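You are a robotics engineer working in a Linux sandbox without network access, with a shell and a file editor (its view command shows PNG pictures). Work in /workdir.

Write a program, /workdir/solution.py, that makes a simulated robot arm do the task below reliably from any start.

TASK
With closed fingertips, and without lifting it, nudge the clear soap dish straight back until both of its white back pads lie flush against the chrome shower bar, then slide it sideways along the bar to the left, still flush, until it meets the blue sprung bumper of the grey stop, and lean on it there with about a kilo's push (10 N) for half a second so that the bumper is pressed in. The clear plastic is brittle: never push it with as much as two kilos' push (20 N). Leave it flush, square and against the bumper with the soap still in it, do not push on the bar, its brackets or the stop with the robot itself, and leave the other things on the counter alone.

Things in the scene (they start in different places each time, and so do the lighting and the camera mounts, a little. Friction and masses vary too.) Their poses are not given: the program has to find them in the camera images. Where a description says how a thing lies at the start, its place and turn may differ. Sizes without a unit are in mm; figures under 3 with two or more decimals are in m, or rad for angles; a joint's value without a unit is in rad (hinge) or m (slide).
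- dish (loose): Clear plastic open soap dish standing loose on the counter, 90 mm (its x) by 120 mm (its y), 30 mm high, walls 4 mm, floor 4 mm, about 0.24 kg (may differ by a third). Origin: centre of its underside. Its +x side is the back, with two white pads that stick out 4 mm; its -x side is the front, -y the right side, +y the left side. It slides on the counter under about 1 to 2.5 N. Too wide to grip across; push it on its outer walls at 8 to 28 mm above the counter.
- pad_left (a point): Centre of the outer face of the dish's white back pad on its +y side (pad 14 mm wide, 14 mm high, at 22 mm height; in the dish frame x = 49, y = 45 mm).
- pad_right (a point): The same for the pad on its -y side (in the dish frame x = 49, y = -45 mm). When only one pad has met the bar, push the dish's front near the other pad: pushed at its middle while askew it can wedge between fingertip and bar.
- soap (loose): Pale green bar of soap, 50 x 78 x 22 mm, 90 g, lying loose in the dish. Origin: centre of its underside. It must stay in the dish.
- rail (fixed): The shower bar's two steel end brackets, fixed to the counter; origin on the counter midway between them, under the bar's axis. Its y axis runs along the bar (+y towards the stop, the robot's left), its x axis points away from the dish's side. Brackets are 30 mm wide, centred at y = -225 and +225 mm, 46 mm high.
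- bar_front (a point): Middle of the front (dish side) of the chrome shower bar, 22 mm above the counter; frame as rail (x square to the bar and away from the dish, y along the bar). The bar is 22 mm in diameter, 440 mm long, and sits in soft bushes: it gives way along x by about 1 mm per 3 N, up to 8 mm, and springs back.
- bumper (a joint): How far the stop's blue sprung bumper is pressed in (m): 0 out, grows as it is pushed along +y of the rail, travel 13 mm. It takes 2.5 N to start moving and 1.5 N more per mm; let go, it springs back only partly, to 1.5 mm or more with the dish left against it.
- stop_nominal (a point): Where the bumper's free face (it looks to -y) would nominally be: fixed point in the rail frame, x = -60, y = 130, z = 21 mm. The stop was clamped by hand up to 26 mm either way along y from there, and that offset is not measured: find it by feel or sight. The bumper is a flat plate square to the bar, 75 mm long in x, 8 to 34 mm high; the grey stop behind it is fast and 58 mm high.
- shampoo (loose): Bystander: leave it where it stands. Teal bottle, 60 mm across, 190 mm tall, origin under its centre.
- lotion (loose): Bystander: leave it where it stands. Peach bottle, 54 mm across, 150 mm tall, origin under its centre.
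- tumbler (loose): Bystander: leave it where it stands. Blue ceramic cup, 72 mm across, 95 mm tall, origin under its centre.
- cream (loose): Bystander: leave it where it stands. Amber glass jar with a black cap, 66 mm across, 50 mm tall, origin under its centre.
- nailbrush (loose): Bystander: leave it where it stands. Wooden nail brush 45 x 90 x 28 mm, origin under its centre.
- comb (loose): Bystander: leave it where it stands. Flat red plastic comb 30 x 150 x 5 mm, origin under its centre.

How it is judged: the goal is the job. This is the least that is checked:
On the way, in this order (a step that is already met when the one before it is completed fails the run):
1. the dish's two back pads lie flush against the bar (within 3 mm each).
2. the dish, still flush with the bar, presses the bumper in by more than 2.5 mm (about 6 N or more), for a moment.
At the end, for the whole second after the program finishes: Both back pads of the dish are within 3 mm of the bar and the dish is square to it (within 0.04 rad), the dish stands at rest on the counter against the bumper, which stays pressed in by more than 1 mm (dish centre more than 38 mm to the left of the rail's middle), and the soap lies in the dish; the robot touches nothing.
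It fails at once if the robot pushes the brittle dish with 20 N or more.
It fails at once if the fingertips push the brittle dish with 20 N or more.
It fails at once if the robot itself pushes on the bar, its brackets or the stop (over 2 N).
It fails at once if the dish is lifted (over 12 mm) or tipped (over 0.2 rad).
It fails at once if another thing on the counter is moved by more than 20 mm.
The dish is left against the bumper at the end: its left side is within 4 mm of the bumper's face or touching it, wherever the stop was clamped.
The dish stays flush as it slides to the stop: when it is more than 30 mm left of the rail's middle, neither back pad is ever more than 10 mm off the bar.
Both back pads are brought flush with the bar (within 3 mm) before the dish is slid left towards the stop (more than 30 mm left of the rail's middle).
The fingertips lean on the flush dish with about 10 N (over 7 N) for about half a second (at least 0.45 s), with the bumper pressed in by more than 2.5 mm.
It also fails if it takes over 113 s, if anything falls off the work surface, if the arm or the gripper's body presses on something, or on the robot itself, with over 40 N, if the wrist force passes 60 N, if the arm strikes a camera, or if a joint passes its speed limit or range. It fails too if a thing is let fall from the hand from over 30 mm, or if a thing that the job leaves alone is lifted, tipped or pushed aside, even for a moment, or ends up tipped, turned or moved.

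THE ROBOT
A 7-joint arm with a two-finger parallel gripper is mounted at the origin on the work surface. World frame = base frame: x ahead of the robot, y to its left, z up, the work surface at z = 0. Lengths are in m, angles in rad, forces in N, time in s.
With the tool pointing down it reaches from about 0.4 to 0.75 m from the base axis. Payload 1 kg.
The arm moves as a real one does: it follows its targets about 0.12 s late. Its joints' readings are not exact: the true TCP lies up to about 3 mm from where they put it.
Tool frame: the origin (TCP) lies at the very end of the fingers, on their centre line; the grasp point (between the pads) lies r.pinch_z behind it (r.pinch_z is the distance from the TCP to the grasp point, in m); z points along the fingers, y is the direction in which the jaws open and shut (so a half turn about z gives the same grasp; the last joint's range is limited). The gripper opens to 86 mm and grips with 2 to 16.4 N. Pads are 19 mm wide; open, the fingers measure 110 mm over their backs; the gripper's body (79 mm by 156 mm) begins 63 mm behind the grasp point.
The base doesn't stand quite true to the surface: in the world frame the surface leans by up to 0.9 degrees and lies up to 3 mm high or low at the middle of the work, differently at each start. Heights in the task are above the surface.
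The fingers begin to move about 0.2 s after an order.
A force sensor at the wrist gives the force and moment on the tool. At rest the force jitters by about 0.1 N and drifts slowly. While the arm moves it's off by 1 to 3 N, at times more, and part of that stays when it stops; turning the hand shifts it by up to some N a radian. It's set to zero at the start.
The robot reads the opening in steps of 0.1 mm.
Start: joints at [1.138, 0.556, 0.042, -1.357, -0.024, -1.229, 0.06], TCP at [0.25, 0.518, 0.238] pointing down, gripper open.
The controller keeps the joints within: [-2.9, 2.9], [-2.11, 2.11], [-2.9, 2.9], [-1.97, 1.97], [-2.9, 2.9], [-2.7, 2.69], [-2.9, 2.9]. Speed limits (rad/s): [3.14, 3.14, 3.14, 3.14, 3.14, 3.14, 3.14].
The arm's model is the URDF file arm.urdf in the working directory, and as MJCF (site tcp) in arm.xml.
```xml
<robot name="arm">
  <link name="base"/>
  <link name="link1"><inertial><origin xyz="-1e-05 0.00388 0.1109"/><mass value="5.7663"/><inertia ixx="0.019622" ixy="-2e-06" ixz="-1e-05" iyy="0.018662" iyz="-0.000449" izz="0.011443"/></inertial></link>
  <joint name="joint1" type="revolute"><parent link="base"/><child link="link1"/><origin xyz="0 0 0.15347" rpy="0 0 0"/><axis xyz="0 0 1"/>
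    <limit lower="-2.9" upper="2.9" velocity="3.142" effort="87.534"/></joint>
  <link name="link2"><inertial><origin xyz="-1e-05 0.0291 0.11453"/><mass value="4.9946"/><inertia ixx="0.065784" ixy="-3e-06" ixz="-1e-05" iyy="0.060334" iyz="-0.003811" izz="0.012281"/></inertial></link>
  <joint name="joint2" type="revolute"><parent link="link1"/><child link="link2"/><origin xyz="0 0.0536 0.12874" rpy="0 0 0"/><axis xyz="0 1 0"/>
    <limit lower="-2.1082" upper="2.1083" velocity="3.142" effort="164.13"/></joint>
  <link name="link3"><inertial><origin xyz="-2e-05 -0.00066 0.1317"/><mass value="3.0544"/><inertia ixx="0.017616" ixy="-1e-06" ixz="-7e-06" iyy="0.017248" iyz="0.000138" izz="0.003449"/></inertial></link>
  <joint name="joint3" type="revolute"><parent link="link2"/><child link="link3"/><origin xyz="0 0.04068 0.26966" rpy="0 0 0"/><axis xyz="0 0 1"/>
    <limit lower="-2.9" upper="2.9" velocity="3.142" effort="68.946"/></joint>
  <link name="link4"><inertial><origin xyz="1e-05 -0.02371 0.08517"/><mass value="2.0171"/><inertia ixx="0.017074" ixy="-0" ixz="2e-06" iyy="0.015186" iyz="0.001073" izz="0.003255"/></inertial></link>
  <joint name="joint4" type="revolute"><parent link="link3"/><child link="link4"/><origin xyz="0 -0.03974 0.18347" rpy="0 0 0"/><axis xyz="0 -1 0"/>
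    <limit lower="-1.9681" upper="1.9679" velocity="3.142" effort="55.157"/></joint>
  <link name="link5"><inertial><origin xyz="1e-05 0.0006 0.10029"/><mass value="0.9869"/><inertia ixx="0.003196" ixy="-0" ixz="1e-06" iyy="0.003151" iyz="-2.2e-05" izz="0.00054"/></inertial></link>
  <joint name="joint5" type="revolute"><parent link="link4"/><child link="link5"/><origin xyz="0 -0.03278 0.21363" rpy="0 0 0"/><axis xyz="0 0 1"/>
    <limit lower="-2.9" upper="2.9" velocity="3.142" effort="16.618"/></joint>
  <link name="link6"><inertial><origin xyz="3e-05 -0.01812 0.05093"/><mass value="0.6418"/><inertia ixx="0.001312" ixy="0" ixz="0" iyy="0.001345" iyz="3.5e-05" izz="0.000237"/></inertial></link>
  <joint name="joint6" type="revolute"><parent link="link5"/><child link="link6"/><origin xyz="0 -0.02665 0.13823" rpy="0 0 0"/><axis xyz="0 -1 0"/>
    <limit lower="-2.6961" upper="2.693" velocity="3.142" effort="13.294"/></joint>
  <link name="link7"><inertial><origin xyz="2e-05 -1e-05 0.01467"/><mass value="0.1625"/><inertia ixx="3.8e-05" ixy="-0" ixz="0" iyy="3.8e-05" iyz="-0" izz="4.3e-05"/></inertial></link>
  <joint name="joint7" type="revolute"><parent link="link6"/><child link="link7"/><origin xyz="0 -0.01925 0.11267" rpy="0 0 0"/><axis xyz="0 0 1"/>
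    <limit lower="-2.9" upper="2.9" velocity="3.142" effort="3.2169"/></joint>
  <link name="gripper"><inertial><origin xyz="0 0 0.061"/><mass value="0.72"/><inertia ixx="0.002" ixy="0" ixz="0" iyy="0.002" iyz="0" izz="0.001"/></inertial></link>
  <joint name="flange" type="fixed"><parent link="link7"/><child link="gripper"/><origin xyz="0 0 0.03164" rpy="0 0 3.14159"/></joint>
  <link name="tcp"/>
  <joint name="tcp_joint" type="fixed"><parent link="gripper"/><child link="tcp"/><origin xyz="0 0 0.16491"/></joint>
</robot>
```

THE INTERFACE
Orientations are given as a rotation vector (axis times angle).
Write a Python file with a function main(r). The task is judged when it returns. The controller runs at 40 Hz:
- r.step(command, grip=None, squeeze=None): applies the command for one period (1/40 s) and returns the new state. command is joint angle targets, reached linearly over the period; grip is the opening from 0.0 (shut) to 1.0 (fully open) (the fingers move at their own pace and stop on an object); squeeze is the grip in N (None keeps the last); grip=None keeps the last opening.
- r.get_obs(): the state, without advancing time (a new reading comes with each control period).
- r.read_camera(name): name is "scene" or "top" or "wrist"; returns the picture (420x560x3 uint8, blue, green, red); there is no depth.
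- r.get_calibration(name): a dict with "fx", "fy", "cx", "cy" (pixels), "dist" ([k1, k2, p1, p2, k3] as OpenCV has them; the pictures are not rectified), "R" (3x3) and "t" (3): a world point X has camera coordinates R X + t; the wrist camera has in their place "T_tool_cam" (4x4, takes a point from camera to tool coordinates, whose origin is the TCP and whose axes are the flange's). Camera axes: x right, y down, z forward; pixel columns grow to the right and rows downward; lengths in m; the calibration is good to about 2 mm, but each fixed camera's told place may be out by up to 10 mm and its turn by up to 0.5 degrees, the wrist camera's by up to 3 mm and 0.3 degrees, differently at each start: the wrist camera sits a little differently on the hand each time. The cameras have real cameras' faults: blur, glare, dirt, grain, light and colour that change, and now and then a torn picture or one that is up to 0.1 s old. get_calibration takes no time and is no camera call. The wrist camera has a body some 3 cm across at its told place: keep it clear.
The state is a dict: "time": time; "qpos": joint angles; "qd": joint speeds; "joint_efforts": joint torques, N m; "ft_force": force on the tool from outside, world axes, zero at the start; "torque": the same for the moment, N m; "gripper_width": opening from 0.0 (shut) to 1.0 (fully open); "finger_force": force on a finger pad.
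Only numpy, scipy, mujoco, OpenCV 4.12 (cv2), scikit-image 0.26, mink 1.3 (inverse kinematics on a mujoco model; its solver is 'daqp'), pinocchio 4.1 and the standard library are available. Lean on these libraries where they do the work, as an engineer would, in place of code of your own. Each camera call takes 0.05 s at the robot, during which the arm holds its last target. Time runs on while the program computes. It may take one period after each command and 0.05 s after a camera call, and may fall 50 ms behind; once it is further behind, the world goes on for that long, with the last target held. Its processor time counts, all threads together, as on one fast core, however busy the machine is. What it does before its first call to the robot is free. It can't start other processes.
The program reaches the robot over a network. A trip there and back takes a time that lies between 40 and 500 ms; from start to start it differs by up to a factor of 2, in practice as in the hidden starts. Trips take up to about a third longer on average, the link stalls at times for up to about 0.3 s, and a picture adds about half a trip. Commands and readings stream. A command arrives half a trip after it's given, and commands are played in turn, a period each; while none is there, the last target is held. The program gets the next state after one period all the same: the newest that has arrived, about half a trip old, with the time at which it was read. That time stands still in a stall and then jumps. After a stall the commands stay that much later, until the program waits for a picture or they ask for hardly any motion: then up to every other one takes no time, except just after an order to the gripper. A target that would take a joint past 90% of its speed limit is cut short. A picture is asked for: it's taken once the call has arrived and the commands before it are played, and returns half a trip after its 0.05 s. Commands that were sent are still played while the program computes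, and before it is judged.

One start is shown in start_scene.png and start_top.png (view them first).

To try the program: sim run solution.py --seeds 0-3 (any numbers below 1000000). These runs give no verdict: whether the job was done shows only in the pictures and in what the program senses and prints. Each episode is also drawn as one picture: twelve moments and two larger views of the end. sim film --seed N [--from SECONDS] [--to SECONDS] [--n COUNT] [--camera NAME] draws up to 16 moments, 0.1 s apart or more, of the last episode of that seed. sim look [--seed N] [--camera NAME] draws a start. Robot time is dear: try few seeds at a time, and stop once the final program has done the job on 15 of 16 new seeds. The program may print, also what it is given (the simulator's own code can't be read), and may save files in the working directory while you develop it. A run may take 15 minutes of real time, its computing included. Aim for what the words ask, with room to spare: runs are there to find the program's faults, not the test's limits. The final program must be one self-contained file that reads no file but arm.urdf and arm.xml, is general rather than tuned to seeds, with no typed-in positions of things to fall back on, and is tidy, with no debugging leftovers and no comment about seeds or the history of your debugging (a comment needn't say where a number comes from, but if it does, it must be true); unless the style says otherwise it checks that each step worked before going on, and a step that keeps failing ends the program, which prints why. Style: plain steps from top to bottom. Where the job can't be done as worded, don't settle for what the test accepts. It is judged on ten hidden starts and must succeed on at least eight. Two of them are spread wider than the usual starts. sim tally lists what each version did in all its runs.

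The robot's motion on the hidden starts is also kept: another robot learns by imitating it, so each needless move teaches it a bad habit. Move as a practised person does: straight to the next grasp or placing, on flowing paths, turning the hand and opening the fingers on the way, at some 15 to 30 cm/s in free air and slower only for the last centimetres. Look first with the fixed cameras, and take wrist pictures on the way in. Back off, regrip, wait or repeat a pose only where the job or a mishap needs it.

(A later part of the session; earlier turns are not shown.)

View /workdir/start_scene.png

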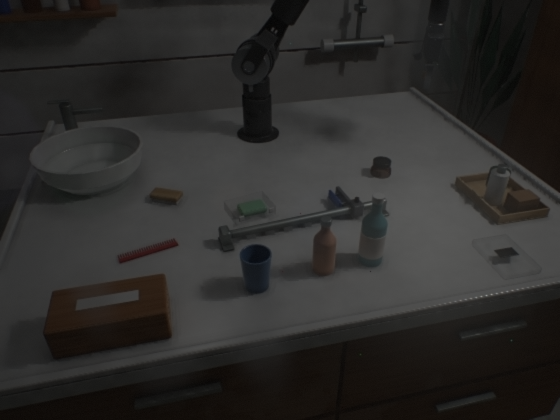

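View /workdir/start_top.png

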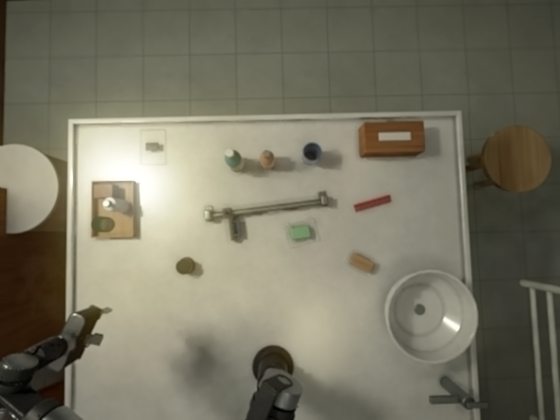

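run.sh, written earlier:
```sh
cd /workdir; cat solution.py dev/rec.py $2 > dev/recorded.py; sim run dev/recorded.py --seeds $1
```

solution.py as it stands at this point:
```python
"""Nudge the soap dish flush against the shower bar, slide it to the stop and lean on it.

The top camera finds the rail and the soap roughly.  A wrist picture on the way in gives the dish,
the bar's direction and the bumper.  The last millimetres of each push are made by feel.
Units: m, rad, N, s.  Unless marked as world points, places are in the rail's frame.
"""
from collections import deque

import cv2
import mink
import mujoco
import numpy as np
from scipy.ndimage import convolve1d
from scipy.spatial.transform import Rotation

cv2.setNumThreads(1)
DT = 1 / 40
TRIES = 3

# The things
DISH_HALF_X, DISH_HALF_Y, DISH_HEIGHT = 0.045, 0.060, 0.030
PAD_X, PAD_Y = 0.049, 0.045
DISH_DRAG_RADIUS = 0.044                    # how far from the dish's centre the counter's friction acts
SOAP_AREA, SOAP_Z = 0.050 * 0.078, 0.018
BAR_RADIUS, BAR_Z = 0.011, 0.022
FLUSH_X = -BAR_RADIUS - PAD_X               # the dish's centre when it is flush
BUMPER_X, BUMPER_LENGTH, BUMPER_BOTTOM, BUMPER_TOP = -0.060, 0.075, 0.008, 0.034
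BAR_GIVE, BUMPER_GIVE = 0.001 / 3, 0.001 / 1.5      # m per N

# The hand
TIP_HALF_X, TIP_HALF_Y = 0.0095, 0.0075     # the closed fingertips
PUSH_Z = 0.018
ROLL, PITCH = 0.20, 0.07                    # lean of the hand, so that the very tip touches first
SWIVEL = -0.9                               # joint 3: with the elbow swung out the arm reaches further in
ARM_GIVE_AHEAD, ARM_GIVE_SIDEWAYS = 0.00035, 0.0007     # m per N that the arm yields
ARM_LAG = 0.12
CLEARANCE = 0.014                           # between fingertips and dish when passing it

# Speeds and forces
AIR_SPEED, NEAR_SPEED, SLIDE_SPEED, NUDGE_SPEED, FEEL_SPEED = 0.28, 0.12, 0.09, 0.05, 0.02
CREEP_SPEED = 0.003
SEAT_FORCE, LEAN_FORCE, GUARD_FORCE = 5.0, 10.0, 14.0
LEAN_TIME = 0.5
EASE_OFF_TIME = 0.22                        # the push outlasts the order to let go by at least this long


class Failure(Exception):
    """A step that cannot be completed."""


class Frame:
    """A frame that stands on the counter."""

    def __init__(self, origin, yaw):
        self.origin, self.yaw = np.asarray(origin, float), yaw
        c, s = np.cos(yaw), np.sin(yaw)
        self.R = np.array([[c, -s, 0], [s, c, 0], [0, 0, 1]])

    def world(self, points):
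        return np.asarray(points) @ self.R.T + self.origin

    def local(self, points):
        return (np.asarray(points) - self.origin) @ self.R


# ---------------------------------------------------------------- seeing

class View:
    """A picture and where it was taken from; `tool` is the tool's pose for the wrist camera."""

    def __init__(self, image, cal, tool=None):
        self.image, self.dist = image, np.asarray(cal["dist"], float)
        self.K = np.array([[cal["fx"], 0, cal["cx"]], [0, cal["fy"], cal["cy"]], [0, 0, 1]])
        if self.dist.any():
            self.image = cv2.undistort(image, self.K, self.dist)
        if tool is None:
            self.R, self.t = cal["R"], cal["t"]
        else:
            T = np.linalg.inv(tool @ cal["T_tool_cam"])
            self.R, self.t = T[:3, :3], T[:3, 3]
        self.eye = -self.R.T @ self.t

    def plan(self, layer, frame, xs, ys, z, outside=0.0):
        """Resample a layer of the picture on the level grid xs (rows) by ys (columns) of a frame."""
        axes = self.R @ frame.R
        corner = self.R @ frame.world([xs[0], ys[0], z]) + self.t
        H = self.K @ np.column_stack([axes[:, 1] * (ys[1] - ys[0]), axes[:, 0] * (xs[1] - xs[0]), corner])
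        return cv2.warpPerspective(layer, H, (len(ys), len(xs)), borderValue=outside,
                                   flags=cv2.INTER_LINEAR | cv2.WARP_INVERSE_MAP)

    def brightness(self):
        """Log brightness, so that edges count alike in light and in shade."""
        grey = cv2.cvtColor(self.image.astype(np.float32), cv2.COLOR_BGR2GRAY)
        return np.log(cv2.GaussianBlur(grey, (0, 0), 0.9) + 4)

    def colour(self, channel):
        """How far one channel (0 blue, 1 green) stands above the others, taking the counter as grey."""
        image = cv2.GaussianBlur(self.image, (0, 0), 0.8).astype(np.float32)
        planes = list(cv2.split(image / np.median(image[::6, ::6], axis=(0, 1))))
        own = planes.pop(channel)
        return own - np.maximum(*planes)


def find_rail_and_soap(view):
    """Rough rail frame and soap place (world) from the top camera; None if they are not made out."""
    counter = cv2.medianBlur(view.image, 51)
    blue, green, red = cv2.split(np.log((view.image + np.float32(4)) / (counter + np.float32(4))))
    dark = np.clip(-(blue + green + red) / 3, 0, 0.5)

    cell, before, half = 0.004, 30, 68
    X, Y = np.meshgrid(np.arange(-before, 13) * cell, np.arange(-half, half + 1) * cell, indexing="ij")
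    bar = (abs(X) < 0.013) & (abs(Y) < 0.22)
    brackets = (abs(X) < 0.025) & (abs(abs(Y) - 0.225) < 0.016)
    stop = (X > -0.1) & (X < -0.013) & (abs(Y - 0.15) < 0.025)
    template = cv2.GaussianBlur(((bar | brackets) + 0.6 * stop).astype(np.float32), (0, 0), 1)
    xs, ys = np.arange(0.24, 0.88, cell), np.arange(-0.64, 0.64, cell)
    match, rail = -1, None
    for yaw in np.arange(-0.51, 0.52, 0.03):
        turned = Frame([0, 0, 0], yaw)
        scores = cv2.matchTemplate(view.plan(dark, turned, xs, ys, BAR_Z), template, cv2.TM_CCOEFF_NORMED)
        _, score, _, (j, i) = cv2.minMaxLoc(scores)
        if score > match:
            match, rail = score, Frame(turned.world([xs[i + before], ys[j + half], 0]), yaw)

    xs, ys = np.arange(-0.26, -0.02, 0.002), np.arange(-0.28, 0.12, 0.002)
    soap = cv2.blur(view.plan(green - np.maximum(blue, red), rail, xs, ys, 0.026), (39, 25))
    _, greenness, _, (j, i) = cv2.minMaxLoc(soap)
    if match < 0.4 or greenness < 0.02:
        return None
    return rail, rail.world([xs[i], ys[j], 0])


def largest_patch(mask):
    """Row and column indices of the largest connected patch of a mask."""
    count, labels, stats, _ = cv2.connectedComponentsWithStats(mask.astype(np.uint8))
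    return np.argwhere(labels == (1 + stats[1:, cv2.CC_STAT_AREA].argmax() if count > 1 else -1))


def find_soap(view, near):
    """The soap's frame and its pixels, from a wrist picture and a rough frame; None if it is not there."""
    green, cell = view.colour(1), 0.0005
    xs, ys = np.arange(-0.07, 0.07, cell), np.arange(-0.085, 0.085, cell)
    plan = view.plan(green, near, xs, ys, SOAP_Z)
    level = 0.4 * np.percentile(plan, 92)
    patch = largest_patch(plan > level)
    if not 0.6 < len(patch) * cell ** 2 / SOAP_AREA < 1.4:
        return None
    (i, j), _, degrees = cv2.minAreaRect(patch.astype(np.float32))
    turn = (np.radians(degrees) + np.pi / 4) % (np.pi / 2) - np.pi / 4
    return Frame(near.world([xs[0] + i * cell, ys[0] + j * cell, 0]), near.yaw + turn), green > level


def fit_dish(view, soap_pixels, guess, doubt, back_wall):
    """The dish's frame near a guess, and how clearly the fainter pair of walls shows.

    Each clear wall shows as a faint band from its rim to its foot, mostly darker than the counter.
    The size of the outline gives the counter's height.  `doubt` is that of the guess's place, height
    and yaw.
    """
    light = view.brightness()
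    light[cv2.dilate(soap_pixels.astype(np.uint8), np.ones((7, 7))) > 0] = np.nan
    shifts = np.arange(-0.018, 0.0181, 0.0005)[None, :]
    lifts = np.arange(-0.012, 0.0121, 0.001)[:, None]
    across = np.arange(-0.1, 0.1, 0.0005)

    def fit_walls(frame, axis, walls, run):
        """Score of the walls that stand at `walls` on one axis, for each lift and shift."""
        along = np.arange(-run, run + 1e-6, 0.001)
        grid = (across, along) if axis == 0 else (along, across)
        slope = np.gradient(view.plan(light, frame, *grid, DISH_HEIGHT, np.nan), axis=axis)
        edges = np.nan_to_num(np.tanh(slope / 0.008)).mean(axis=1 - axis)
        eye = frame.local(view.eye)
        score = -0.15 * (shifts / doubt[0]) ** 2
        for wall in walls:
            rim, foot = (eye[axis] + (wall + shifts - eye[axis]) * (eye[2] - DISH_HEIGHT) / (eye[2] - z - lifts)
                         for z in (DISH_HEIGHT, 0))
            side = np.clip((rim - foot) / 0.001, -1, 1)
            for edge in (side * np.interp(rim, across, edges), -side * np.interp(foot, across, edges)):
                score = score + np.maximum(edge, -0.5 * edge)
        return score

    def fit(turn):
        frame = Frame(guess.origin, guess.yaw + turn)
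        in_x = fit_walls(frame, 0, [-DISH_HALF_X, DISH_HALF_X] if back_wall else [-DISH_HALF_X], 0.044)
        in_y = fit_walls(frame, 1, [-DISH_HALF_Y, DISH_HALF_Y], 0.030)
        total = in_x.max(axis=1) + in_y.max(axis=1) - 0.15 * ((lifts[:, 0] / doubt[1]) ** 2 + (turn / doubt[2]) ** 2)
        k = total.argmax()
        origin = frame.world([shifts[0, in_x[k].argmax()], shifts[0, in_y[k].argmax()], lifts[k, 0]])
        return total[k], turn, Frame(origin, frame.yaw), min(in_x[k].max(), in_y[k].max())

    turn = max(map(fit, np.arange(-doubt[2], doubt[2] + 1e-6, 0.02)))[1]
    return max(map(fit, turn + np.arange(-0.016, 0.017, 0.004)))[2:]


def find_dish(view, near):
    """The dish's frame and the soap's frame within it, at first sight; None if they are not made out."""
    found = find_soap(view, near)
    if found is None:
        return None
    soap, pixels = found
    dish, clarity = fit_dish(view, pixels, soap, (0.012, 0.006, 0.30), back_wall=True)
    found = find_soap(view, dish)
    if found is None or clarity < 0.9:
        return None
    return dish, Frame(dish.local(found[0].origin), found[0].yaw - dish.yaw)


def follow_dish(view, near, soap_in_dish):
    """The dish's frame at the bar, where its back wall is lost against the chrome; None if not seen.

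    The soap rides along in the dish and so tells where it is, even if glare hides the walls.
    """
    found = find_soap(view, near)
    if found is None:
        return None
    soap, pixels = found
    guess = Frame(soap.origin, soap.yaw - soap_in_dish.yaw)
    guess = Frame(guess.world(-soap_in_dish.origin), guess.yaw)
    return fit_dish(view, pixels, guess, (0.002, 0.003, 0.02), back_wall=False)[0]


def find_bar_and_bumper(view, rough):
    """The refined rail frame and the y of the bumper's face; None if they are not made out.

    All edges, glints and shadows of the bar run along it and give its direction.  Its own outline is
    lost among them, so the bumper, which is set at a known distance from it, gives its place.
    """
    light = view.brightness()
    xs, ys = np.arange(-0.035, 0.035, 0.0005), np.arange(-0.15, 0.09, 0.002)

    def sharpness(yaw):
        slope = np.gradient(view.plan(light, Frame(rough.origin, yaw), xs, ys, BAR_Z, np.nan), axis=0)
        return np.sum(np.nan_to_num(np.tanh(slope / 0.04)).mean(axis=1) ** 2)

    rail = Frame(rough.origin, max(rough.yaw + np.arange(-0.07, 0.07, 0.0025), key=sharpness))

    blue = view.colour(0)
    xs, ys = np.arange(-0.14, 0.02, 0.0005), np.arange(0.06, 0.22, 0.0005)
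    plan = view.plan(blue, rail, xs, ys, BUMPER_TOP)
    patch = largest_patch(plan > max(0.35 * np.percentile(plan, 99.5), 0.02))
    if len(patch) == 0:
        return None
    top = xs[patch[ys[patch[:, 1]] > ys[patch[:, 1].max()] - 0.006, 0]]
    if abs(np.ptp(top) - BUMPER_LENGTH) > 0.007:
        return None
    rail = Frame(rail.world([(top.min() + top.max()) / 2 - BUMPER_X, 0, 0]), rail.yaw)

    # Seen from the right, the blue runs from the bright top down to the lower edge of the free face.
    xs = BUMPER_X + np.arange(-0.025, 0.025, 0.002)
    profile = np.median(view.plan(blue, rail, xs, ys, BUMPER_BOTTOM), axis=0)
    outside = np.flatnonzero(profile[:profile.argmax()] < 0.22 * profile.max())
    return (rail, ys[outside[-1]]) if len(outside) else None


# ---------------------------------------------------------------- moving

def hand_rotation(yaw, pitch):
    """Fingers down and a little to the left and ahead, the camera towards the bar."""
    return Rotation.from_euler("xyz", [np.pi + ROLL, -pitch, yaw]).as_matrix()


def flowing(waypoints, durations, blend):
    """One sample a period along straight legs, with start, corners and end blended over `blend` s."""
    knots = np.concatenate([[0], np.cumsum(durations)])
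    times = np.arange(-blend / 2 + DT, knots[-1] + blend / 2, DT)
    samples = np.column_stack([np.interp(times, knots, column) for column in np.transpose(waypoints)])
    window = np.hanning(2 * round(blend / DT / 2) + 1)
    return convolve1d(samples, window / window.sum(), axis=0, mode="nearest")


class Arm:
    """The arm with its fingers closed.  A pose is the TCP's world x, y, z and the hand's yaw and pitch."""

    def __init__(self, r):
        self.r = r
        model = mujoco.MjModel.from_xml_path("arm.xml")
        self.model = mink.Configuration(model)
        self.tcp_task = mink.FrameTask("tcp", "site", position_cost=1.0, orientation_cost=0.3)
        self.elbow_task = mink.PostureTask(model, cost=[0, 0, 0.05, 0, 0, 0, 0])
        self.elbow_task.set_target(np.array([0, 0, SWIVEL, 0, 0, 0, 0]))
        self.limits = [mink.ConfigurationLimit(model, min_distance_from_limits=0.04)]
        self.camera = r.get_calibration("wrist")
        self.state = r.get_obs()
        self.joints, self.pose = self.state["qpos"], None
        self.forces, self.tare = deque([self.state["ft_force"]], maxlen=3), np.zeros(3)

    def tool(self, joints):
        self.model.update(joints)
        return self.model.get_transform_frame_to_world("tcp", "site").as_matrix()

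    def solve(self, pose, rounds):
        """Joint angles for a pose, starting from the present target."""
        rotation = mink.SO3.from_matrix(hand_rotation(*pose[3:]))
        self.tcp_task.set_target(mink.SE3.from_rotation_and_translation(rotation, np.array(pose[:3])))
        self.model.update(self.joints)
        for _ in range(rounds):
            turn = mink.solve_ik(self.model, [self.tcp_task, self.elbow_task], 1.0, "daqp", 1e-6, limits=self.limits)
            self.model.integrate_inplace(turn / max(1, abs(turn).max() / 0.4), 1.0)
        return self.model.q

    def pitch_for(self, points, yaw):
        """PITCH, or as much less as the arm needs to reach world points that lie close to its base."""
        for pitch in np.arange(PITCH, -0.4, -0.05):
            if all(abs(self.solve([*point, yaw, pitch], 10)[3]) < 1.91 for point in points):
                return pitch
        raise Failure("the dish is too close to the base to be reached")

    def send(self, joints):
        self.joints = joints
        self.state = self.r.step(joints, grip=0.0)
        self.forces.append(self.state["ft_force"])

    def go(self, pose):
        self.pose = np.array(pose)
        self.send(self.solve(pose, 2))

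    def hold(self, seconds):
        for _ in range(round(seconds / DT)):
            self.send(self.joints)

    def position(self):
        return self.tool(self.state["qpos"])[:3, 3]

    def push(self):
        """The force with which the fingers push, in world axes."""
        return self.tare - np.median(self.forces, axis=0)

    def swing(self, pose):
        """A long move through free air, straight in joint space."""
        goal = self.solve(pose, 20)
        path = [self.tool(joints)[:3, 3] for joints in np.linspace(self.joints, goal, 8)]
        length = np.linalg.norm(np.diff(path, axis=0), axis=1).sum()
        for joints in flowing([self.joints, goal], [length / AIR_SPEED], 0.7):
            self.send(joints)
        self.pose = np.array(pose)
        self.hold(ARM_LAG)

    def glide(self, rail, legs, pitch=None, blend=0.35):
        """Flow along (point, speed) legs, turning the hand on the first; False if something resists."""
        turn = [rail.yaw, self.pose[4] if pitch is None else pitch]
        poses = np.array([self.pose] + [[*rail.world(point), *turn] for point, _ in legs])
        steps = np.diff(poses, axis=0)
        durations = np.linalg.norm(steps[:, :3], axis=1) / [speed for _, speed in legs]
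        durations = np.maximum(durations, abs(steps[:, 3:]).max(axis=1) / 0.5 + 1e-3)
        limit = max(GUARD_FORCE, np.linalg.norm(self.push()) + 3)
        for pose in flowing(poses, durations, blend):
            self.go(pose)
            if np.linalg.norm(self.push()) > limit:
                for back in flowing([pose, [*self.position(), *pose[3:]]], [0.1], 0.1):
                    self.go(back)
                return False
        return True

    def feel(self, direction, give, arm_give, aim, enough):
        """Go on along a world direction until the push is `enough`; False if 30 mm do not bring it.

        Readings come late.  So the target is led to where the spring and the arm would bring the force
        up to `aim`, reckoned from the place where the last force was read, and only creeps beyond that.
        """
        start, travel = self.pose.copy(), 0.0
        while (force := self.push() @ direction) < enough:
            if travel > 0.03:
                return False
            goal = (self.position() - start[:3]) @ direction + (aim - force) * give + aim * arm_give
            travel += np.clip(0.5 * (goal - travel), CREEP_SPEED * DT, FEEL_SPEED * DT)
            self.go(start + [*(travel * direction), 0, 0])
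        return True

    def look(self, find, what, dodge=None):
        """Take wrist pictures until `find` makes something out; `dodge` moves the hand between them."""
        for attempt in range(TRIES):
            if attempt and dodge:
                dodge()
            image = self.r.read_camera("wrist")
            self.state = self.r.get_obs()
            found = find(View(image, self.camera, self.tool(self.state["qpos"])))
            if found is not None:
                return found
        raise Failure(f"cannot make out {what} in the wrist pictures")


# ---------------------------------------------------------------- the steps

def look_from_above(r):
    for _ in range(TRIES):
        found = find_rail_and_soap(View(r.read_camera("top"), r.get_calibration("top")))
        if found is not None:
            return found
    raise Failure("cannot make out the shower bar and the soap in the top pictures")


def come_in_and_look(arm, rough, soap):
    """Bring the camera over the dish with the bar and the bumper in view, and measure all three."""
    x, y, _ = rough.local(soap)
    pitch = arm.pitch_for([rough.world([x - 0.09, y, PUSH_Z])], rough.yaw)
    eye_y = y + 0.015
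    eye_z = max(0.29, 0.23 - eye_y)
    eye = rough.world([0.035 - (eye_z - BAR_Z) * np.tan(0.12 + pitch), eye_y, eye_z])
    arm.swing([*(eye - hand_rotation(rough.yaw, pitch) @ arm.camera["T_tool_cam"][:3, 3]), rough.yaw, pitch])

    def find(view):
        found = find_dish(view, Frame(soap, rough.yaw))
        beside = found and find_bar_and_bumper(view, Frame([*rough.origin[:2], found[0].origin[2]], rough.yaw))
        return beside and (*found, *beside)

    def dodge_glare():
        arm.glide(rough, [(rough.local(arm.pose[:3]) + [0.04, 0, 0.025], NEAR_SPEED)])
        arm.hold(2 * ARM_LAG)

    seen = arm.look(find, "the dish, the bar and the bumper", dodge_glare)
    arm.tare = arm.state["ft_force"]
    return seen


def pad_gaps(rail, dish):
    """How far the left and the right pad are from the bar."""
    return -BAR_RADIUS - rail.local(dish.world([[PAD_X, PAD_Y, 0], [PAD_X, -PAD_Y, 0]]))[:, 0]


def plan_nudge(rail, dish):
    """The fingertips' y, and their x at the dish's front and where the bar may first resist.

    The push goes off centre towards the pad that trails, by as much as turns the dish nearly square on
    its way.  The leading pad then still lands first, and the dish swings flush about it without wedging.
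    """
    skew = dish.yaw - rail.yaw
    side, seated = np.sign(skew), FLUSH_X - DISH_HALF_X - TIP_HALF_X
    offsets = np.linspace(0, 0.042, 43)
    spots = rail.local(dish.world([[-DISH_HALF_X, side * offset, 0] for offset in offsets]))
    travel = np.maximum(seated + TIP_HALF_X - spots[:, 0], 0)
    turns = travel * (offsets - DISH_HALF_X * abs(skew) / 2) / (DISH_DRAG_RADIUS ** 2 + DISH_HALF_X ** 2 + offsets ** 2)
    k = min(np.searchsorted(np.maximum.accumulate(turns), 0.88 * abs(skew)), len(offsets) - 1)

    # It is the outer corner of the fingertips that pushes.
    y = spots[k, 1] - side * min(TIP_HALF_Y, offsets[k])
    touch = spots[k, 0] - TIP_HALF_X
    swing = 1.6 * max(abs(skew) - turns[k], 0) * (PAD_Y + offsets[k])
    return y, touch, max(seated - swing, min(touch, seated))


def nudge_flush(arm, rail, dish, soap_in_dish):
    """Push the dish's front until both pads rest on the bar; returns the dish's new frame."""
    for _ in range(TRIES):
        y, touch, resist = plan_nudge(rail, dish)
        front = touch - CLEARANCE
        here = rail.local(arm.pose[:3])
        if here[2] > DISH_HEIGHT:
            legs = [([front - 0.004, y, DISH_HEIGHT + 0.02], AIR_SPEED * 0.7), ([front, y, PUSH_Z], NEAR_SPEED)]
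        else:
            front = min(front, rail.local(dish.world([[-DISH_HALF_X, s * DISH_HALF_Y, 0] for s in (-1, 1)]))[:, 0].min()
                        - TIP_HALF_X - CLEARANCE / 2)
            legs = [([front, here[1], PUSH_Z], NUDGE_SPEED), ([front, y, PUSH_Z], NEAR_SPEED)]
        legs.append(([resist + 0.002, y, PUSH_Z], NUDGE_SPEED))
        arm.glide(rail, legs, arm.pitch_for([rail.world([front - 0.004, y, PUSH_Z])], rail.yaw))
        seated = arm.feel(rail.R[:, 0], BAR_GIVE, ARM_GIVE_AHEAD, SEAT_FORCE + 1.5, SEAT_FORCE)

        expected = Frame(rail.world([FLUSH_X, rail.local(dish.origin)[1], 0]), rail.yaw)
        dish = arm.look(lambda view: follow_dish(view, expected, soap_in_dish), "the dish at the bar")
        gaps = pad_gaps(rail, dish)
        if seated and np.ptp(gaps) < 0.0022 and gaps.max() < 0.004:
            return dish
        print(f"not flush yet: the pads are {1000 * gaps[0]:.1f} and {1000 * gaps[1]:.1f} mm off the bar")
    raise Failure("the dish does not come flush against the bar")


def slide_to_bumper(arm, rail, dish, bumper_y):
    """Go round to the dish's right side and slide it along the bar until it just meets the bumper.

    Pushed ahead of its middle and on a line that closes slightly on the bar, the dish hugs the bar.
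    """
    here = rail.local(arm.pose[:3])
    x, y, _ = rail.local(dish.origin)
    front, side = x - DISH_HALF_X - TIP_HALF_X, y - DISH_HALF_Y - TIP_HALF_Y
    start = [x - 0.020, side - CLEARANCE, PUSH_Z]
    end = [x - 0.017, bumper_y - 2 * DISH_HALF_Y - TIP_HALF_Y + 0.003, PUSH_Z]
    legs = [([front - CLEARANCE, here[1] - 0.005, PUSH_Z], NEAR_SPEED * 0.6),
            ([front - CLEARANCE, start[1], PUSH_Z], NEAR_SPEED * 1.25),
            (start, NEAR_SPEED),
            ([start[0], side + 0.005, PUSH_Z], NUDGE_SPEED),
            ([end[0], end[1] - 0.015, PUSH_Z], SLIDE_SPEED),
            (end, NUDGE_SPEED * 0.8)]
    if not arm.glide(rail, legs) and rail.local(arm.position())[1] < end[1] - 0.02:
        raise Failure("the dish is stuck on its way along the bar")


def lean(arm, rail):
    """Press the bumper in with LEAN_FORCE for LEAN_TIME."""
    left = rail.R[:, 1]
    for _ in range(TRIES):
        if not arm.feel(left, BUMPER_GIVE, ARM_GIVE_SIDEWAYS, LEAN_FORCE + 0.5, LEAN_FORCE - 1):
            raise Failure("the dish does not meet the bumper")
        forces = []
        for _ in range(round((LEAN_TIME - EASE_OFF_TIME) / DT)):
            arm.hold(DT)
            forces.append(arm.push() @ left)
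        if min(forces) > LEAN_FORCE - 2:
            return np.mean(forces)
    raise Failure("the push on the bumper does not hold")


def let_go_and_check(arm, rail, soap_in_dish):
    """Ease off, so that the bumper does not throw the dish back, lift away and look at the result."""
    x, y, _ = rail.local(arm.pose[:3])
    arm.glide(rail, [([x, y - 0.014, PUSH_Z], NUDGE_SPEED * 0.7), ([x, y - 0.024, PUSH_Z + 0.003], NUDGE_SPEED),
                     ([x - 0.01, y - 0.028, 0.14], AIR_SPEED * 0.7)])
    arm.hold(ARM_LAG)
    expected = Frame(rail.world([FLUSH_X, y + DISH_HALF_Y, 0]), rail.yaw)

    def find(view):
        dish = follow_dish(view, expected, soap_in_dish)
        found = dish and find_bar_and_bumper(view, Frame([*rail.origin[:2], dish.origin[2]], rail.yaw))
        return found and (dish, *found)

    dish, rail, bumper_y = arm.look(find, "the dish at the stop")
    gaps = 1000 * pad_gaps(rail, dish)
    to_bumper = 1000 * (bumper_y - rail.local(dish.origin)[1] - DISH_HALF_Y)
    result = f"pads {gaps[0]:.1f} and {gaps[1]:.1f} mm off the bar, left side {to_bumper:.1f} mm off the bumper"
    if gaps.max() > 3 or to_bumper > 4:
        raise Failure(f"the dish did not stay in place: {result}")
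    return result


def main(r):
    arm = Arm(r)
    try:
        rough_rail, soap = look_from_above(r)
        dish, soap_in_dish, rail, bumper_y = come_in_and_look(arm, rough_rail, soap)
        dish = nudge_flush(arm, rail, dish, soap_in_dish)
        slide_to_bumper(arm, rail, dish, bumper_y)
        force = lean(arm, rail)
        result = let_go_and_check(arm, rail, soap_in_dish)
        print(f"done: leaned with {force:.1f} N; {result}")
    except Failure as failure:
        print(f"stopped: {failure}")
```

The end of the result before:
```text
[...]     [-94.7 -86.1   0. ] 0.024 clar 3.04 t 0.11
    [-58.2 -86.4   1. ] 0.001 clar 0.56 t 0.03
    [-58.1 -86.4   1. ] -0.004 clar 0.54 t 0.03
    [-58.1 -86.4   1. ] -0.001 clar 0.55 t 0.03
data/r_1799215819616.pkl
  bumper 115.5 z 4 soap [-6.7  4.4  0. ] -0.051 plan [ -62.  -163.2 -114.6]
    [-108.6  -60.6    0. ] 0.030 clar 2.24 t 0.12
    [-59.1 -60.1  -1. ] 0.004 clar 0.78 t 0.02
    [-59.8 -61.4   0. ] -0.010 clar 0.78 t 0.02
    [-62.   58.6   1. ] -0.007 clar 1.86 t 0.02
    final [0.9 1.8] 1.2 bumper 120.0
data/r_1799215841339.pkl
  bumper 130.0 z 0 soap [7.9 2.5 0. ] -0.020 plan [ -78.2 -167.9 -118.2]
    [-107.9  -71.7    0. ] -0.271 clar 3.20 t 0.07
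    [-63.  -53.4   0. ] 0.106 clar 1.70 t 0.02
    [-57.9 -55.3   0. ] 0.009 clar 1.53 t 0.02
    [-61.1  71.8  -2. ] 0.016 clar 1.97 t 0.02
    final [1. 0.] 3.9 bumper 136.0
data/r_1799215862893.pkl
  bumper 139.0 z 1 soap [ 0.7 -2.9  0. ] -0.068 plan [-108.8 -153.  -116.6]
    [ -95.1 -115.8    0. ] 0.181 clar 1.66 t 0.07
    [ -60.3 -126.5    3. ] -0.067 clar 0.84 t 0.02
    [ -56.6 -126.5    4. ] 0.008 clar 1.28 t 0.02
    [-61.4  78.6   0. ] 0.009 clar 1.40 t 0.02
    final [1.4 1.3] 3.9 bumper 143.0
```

```bash
cd /workdir; python3 - <<'E'
s=open('solution.py').read()
def rep(a,b):
    global s
    assert s.count(a)==1,a
    s=s.replace(a,b)
s=s[:s.index("def let_go_and_check")]+'''def let_go_and_look(arm, rail, soap_in_dish):
    """Ease off, so that the bumper does not throw the dish back, and lift away; returns the dish's frame."""
    x, y, _ = rail.local(arm.pose[:3])
    arm.glide(rail, [([x, y - 0.014, PUSH_Z], NUDGE_SPEED * 0.7),
                     ([x, y - 0.024, PUSH_Z + 0.003], NUDGE_SPEED),
                     ([x - 0.01, y - 0.028, 0.12], RISE_SPEED)])
    arm.hold(ARM_LAG)
    expected = Frame(rail.world([FLUSH_X, y + DISH_HALF_Y, 0]), rail.yaw)
    return arm.look(lambda view: follow_dish(view, expected, soap_in_dish), "the dish at the stop")


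def main(r):
    arm = Arm(r)
    try:
        rough_rail, soap = look_from_above(r)
        dish, soap_in_dish, rail, bumper_y = come_in_and_look(arm, rough_rail, soap)
        for _ in range(TRIES):
            dish = nudge_flush(arm, rail, dish, soap_in_dish)
            slide_to_bumper(arm, rail, dish, bumper_y)
            force = lean(arm, rail)
            dish = let_go_and_look(arm, rail, soap_in_dish)

            gaps = pad_gaps(rail, dish)
            pressed = rail.local(dish.origin)[1] + DISH_HALF_Y - bumper_y
            print(f"leaned with {force:.1f} N; by sight the pads are {1000 * gaps[0]:.1f} and "
                  f"{1000 * gaps[1]:.1f} mm off the bar and the bumper is in by {1000 * pressed:.1f} mm")
            if np.ptp(gaps) < 0.003 and gaps.max() < SIGHT_ERROR and pressed > -SIGHT_ERROR:
                print("done")
                return
        raise Failure("the dish does not stay flush and against the bumper")
    except Failure as failure:
        print(f"stopped: {failure}")
'''
rep("TRIES = 3\n","TRIES = 3\nSIGHT_ERROR = 0.004                         # how far places taken from two wrist pictures may disagree\n")
rep("gaps.max() < 0.004","gaps.max() < SIGHT_ERROR")
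rep("AIR_SPEED, NEAR_SPEED, SLIDE_SPEED, NUDGE_SPEED, FEEL_SPEED = 0.28, 0.12, 0.09, 0.05, 0.02\nCREEP_SPEED = 0.003\n",
"AIR_SPEED, RISE_SPEED, NEAR_SPEED = 0.28, 0.20, 0.13\nSLIDE_SPEED, NUDGE_SPEED, FEEL_SPEED, CREEP_SPEED = 0.09, 0.05, 0.02, 0.003\n")
rep("AIR_SPEED * 0.7","RISE_SPEED")
a=s.index("    start = [x - 0.020");b=s.index("def lean(")
s=s[:a]+'''    end = bumper_y - 2 * DISH_HALF_Y - TIP_HALF_Y + 0.004
    under_way = min(side + 0.005, end)
    legs = [([front - CLEARANCE, here[1] - 0.005, PUSH_Z], NUDGE_SPEED * 1.4),
            ([front - CLEARANCE, side - CLEARANCE, PUSH_Z], NEAR_SPEED),
            ([x - 0.020, side - CLEARANCE, PUSH_Z], NEAR_SPEED),
            ([x - 0.020, under_way, PUSH_Z], NUDGE_SPEED),
            ([x - 0.017, max(under_way, end - 0.015), PUSH_Z], SLIDE_SPEED),
            ([x - 0.017, end, PUSH_Z], NUDGE_SPEED * 0.8)]
    if not arm.glide(rail, legs) and rail.local(arm.position())[1] < end - 0.025:
        raise Failure("the dish is stuck on its way along the bar")


'''+s[b:]
open('solution.py','w').write(s)
s=open('dev/rec.py').read();open('dev/rec.py','w').write(s.replace("let_go_and_check","let_go_and_look"))
E
bash dev/run.sh 0-0; bash dev/run.sh 5-8; python3 dev/show.py 5;
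```

View /workdir/pics/s0.png

```text
seed 0: ran (15.03 s, 0.18 s of it while the program computed)
  peaks (forces smoothed over 0.04 s; joint_speed as a share of its limit): {'wrist_N': 9.93, 'joint_speed': 0.21}
  printed:
    leaned with 9.5 N; by sight the pads are 0.9 and 0.4 mm off the bar and the bumper is in by 1.9 mm
    done
    data/r_1799216062059.pkl
seed 0 drawn, picture: /workdir/pics/film_20_0.png
1 run
seed 5: ran (14.87 s, 0.19 s of it while the program computed)
  peaks (forces smoothed over 0.04 s; joint_speed as a share of its limit): {'wrist_N': 11.24, 'joint_speed': 0.23}
  printed:
    leaned with 9.3 N; by sight the pads are 1.5 and 0.3 mm off the bar and the bumper is in by 1.9 mm
    done
    data/r_1799216080872.pkl
seed 6: ran (15.63 s, 0.12 s of it while the program computed)
  peaks (forces smoothed over 0.04 s; joint_speed as a share of its limit): {'wrist_N': 10.37, 'joint_speed': 0.24}
  printed:
    leaned with 10.0 N; by sight the pads are 1.3 and -0.0 mm off the bar and the bumper is in by 2.7 mm
    done
    data/r_1799216081567.pkl
seed 7: ran (15.99 s, 0.14 s of it while the program computed)
  peaks (forces smoothed over 0.04 s; joint_speed as a share of its limit): {'wrist_N': 10.58, 'joint_speed': 0.18}
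  printed:
    leaned with 9.7 N; by sight the pads are 1.9 and 0.9 mm off the bar and the bumper is in by -0.1 mm
    done
    data/r_1799216080875.pkl
seed 8: ran (15.62 s, 0.17 s of it while the program computed)
  peaks (forces smoothed over 0.04 s; joint_speed as a share of its limit): {'wrist_N': 9.39, 'joint_speed': 0.2}
  printed:
    leaned with 9.5 N; by sight the pads are 0.8 and 0.8 mm off the bar and the bumper is in by 1.9 mm
    done
    data/r_1799216079720.pkl
seed 5 drawn, picture: /workdir/pics/film_24_5.png
seed 6 drawn, picture: /workdir/pics/film_24_6.png
seed 7 drawn, picture: /workdir/pics/film_24_7.png
seed 8 drawn, picture: /workdir/pics/film_24_8.png
4 run
== data/r_1799216062059.pkl
 rail [603.1 -60.9   4. ] -0.187 bumper 138.0
 dish [-94.5 -86.2   0. ] 0.028
 bar [0. 0. 0.] 0.000 bumper 138.0
  nudge_flush end [-111.6  -86.9   18. ]
 plan [ -87.4 -149.1 -114.5]
 dish [-58.4 -86.2   1. ] 0.003
  lean end [-75.4  12.5  18.3]
 dish [-60.7  79.9  -2. ] 0.006
  peak [ 5.7 10.5  1.8] t>7 1.15 t>8.5 1.00 final [-0.9  1.  -0.8] T 13.4
== data/r_1799216079720.pkl
 rail [598.3  60.2   0. ] 0.110 bumper 138.5
 dish [-107.8 -102.7    0. ] -0.235
 bar [0. 0. 0.] 0.000 bumper 138.5
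  nudge_flush end [-110.7 -107.7   17.9]
 plan [-108.1 -166.7 -116.6]
 dish [-57.8 -88.6   0. ] 0.008
  lean end [-74.8  13.5  18.2]
 dish [-60.8  80.4   1. ] -0.000
  peak [6.8 8.7 0.9] t>7 0.92 t>8.5 0.47 final [ 0.4 -1.  -1.4] T 14.0
== data/r_1799216080872.pkl
 rail [604.3  74.    0. ] -0.087 bumper 130.0
 dish [-107.7  -71.7    0. ] -0.272
 bar [0. 0. 0.] 0.000 bumper 130.0
  nudge_flush end [-114.3  -79.2   17.8]
 plan [ -79.1 -168.1 -117.4]
 dish [-57.2 -58.7   2. ] 0.000
  lean end [-74.1   4.8  19.1]
 dish [-60.9  71.9  -1. ] 0.014
  peak [ 6.  10.1  0.9] t>7 1.28 t>8.5 1.07 final [-0.6  0.2 -0.7] T 13.2
== data/r_1799216080875.pkl
 rail [672.   80.4   3. ] -0.107 bumper 138.0
 dish [ -94.4 -115.1    0. ] 0.181
 bar [0. 0. 0.] 0.000 bumper 138.0
  nudge_flush end [-111.7 -108.    17.9]
 plan [-108.1 -152.3 -116.9]
 dish [ -56.7 -122.     2. ] 0.014
  lean end [-72.9  10.1  18.1]
 dish [-61.4  77.9  -1. ] 0.011
  peak [ 7.  10.5  1.3] t>7 1.28 t>8.5 1.07 final [ 1.2  1.4 -1.7] T 14.3
== data/r_1799216081567.pkl
 rail [575.3  35.    7. ] -0.050 bumper 149.5
 dish [-101.5  -75.6    0. ] 0.112
 bar [0. 0. 0.] 0.000 bumper 149.5
  nudge_flush end [-112.   -75.    17.8]
 plan [ -75.2 -157.1 -114.9]
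 dish [-57.2 -79.5   0. ] 0.002
  lean end [-74.7  28.   18.2]
 dish [-60.6  92.2   1. ] 0.015
  peak [ 6.3 11.6  2.1] t>7 1.20 t>8.5 1.05 final [-0.3  1.4 -1.2] T 13.9
```

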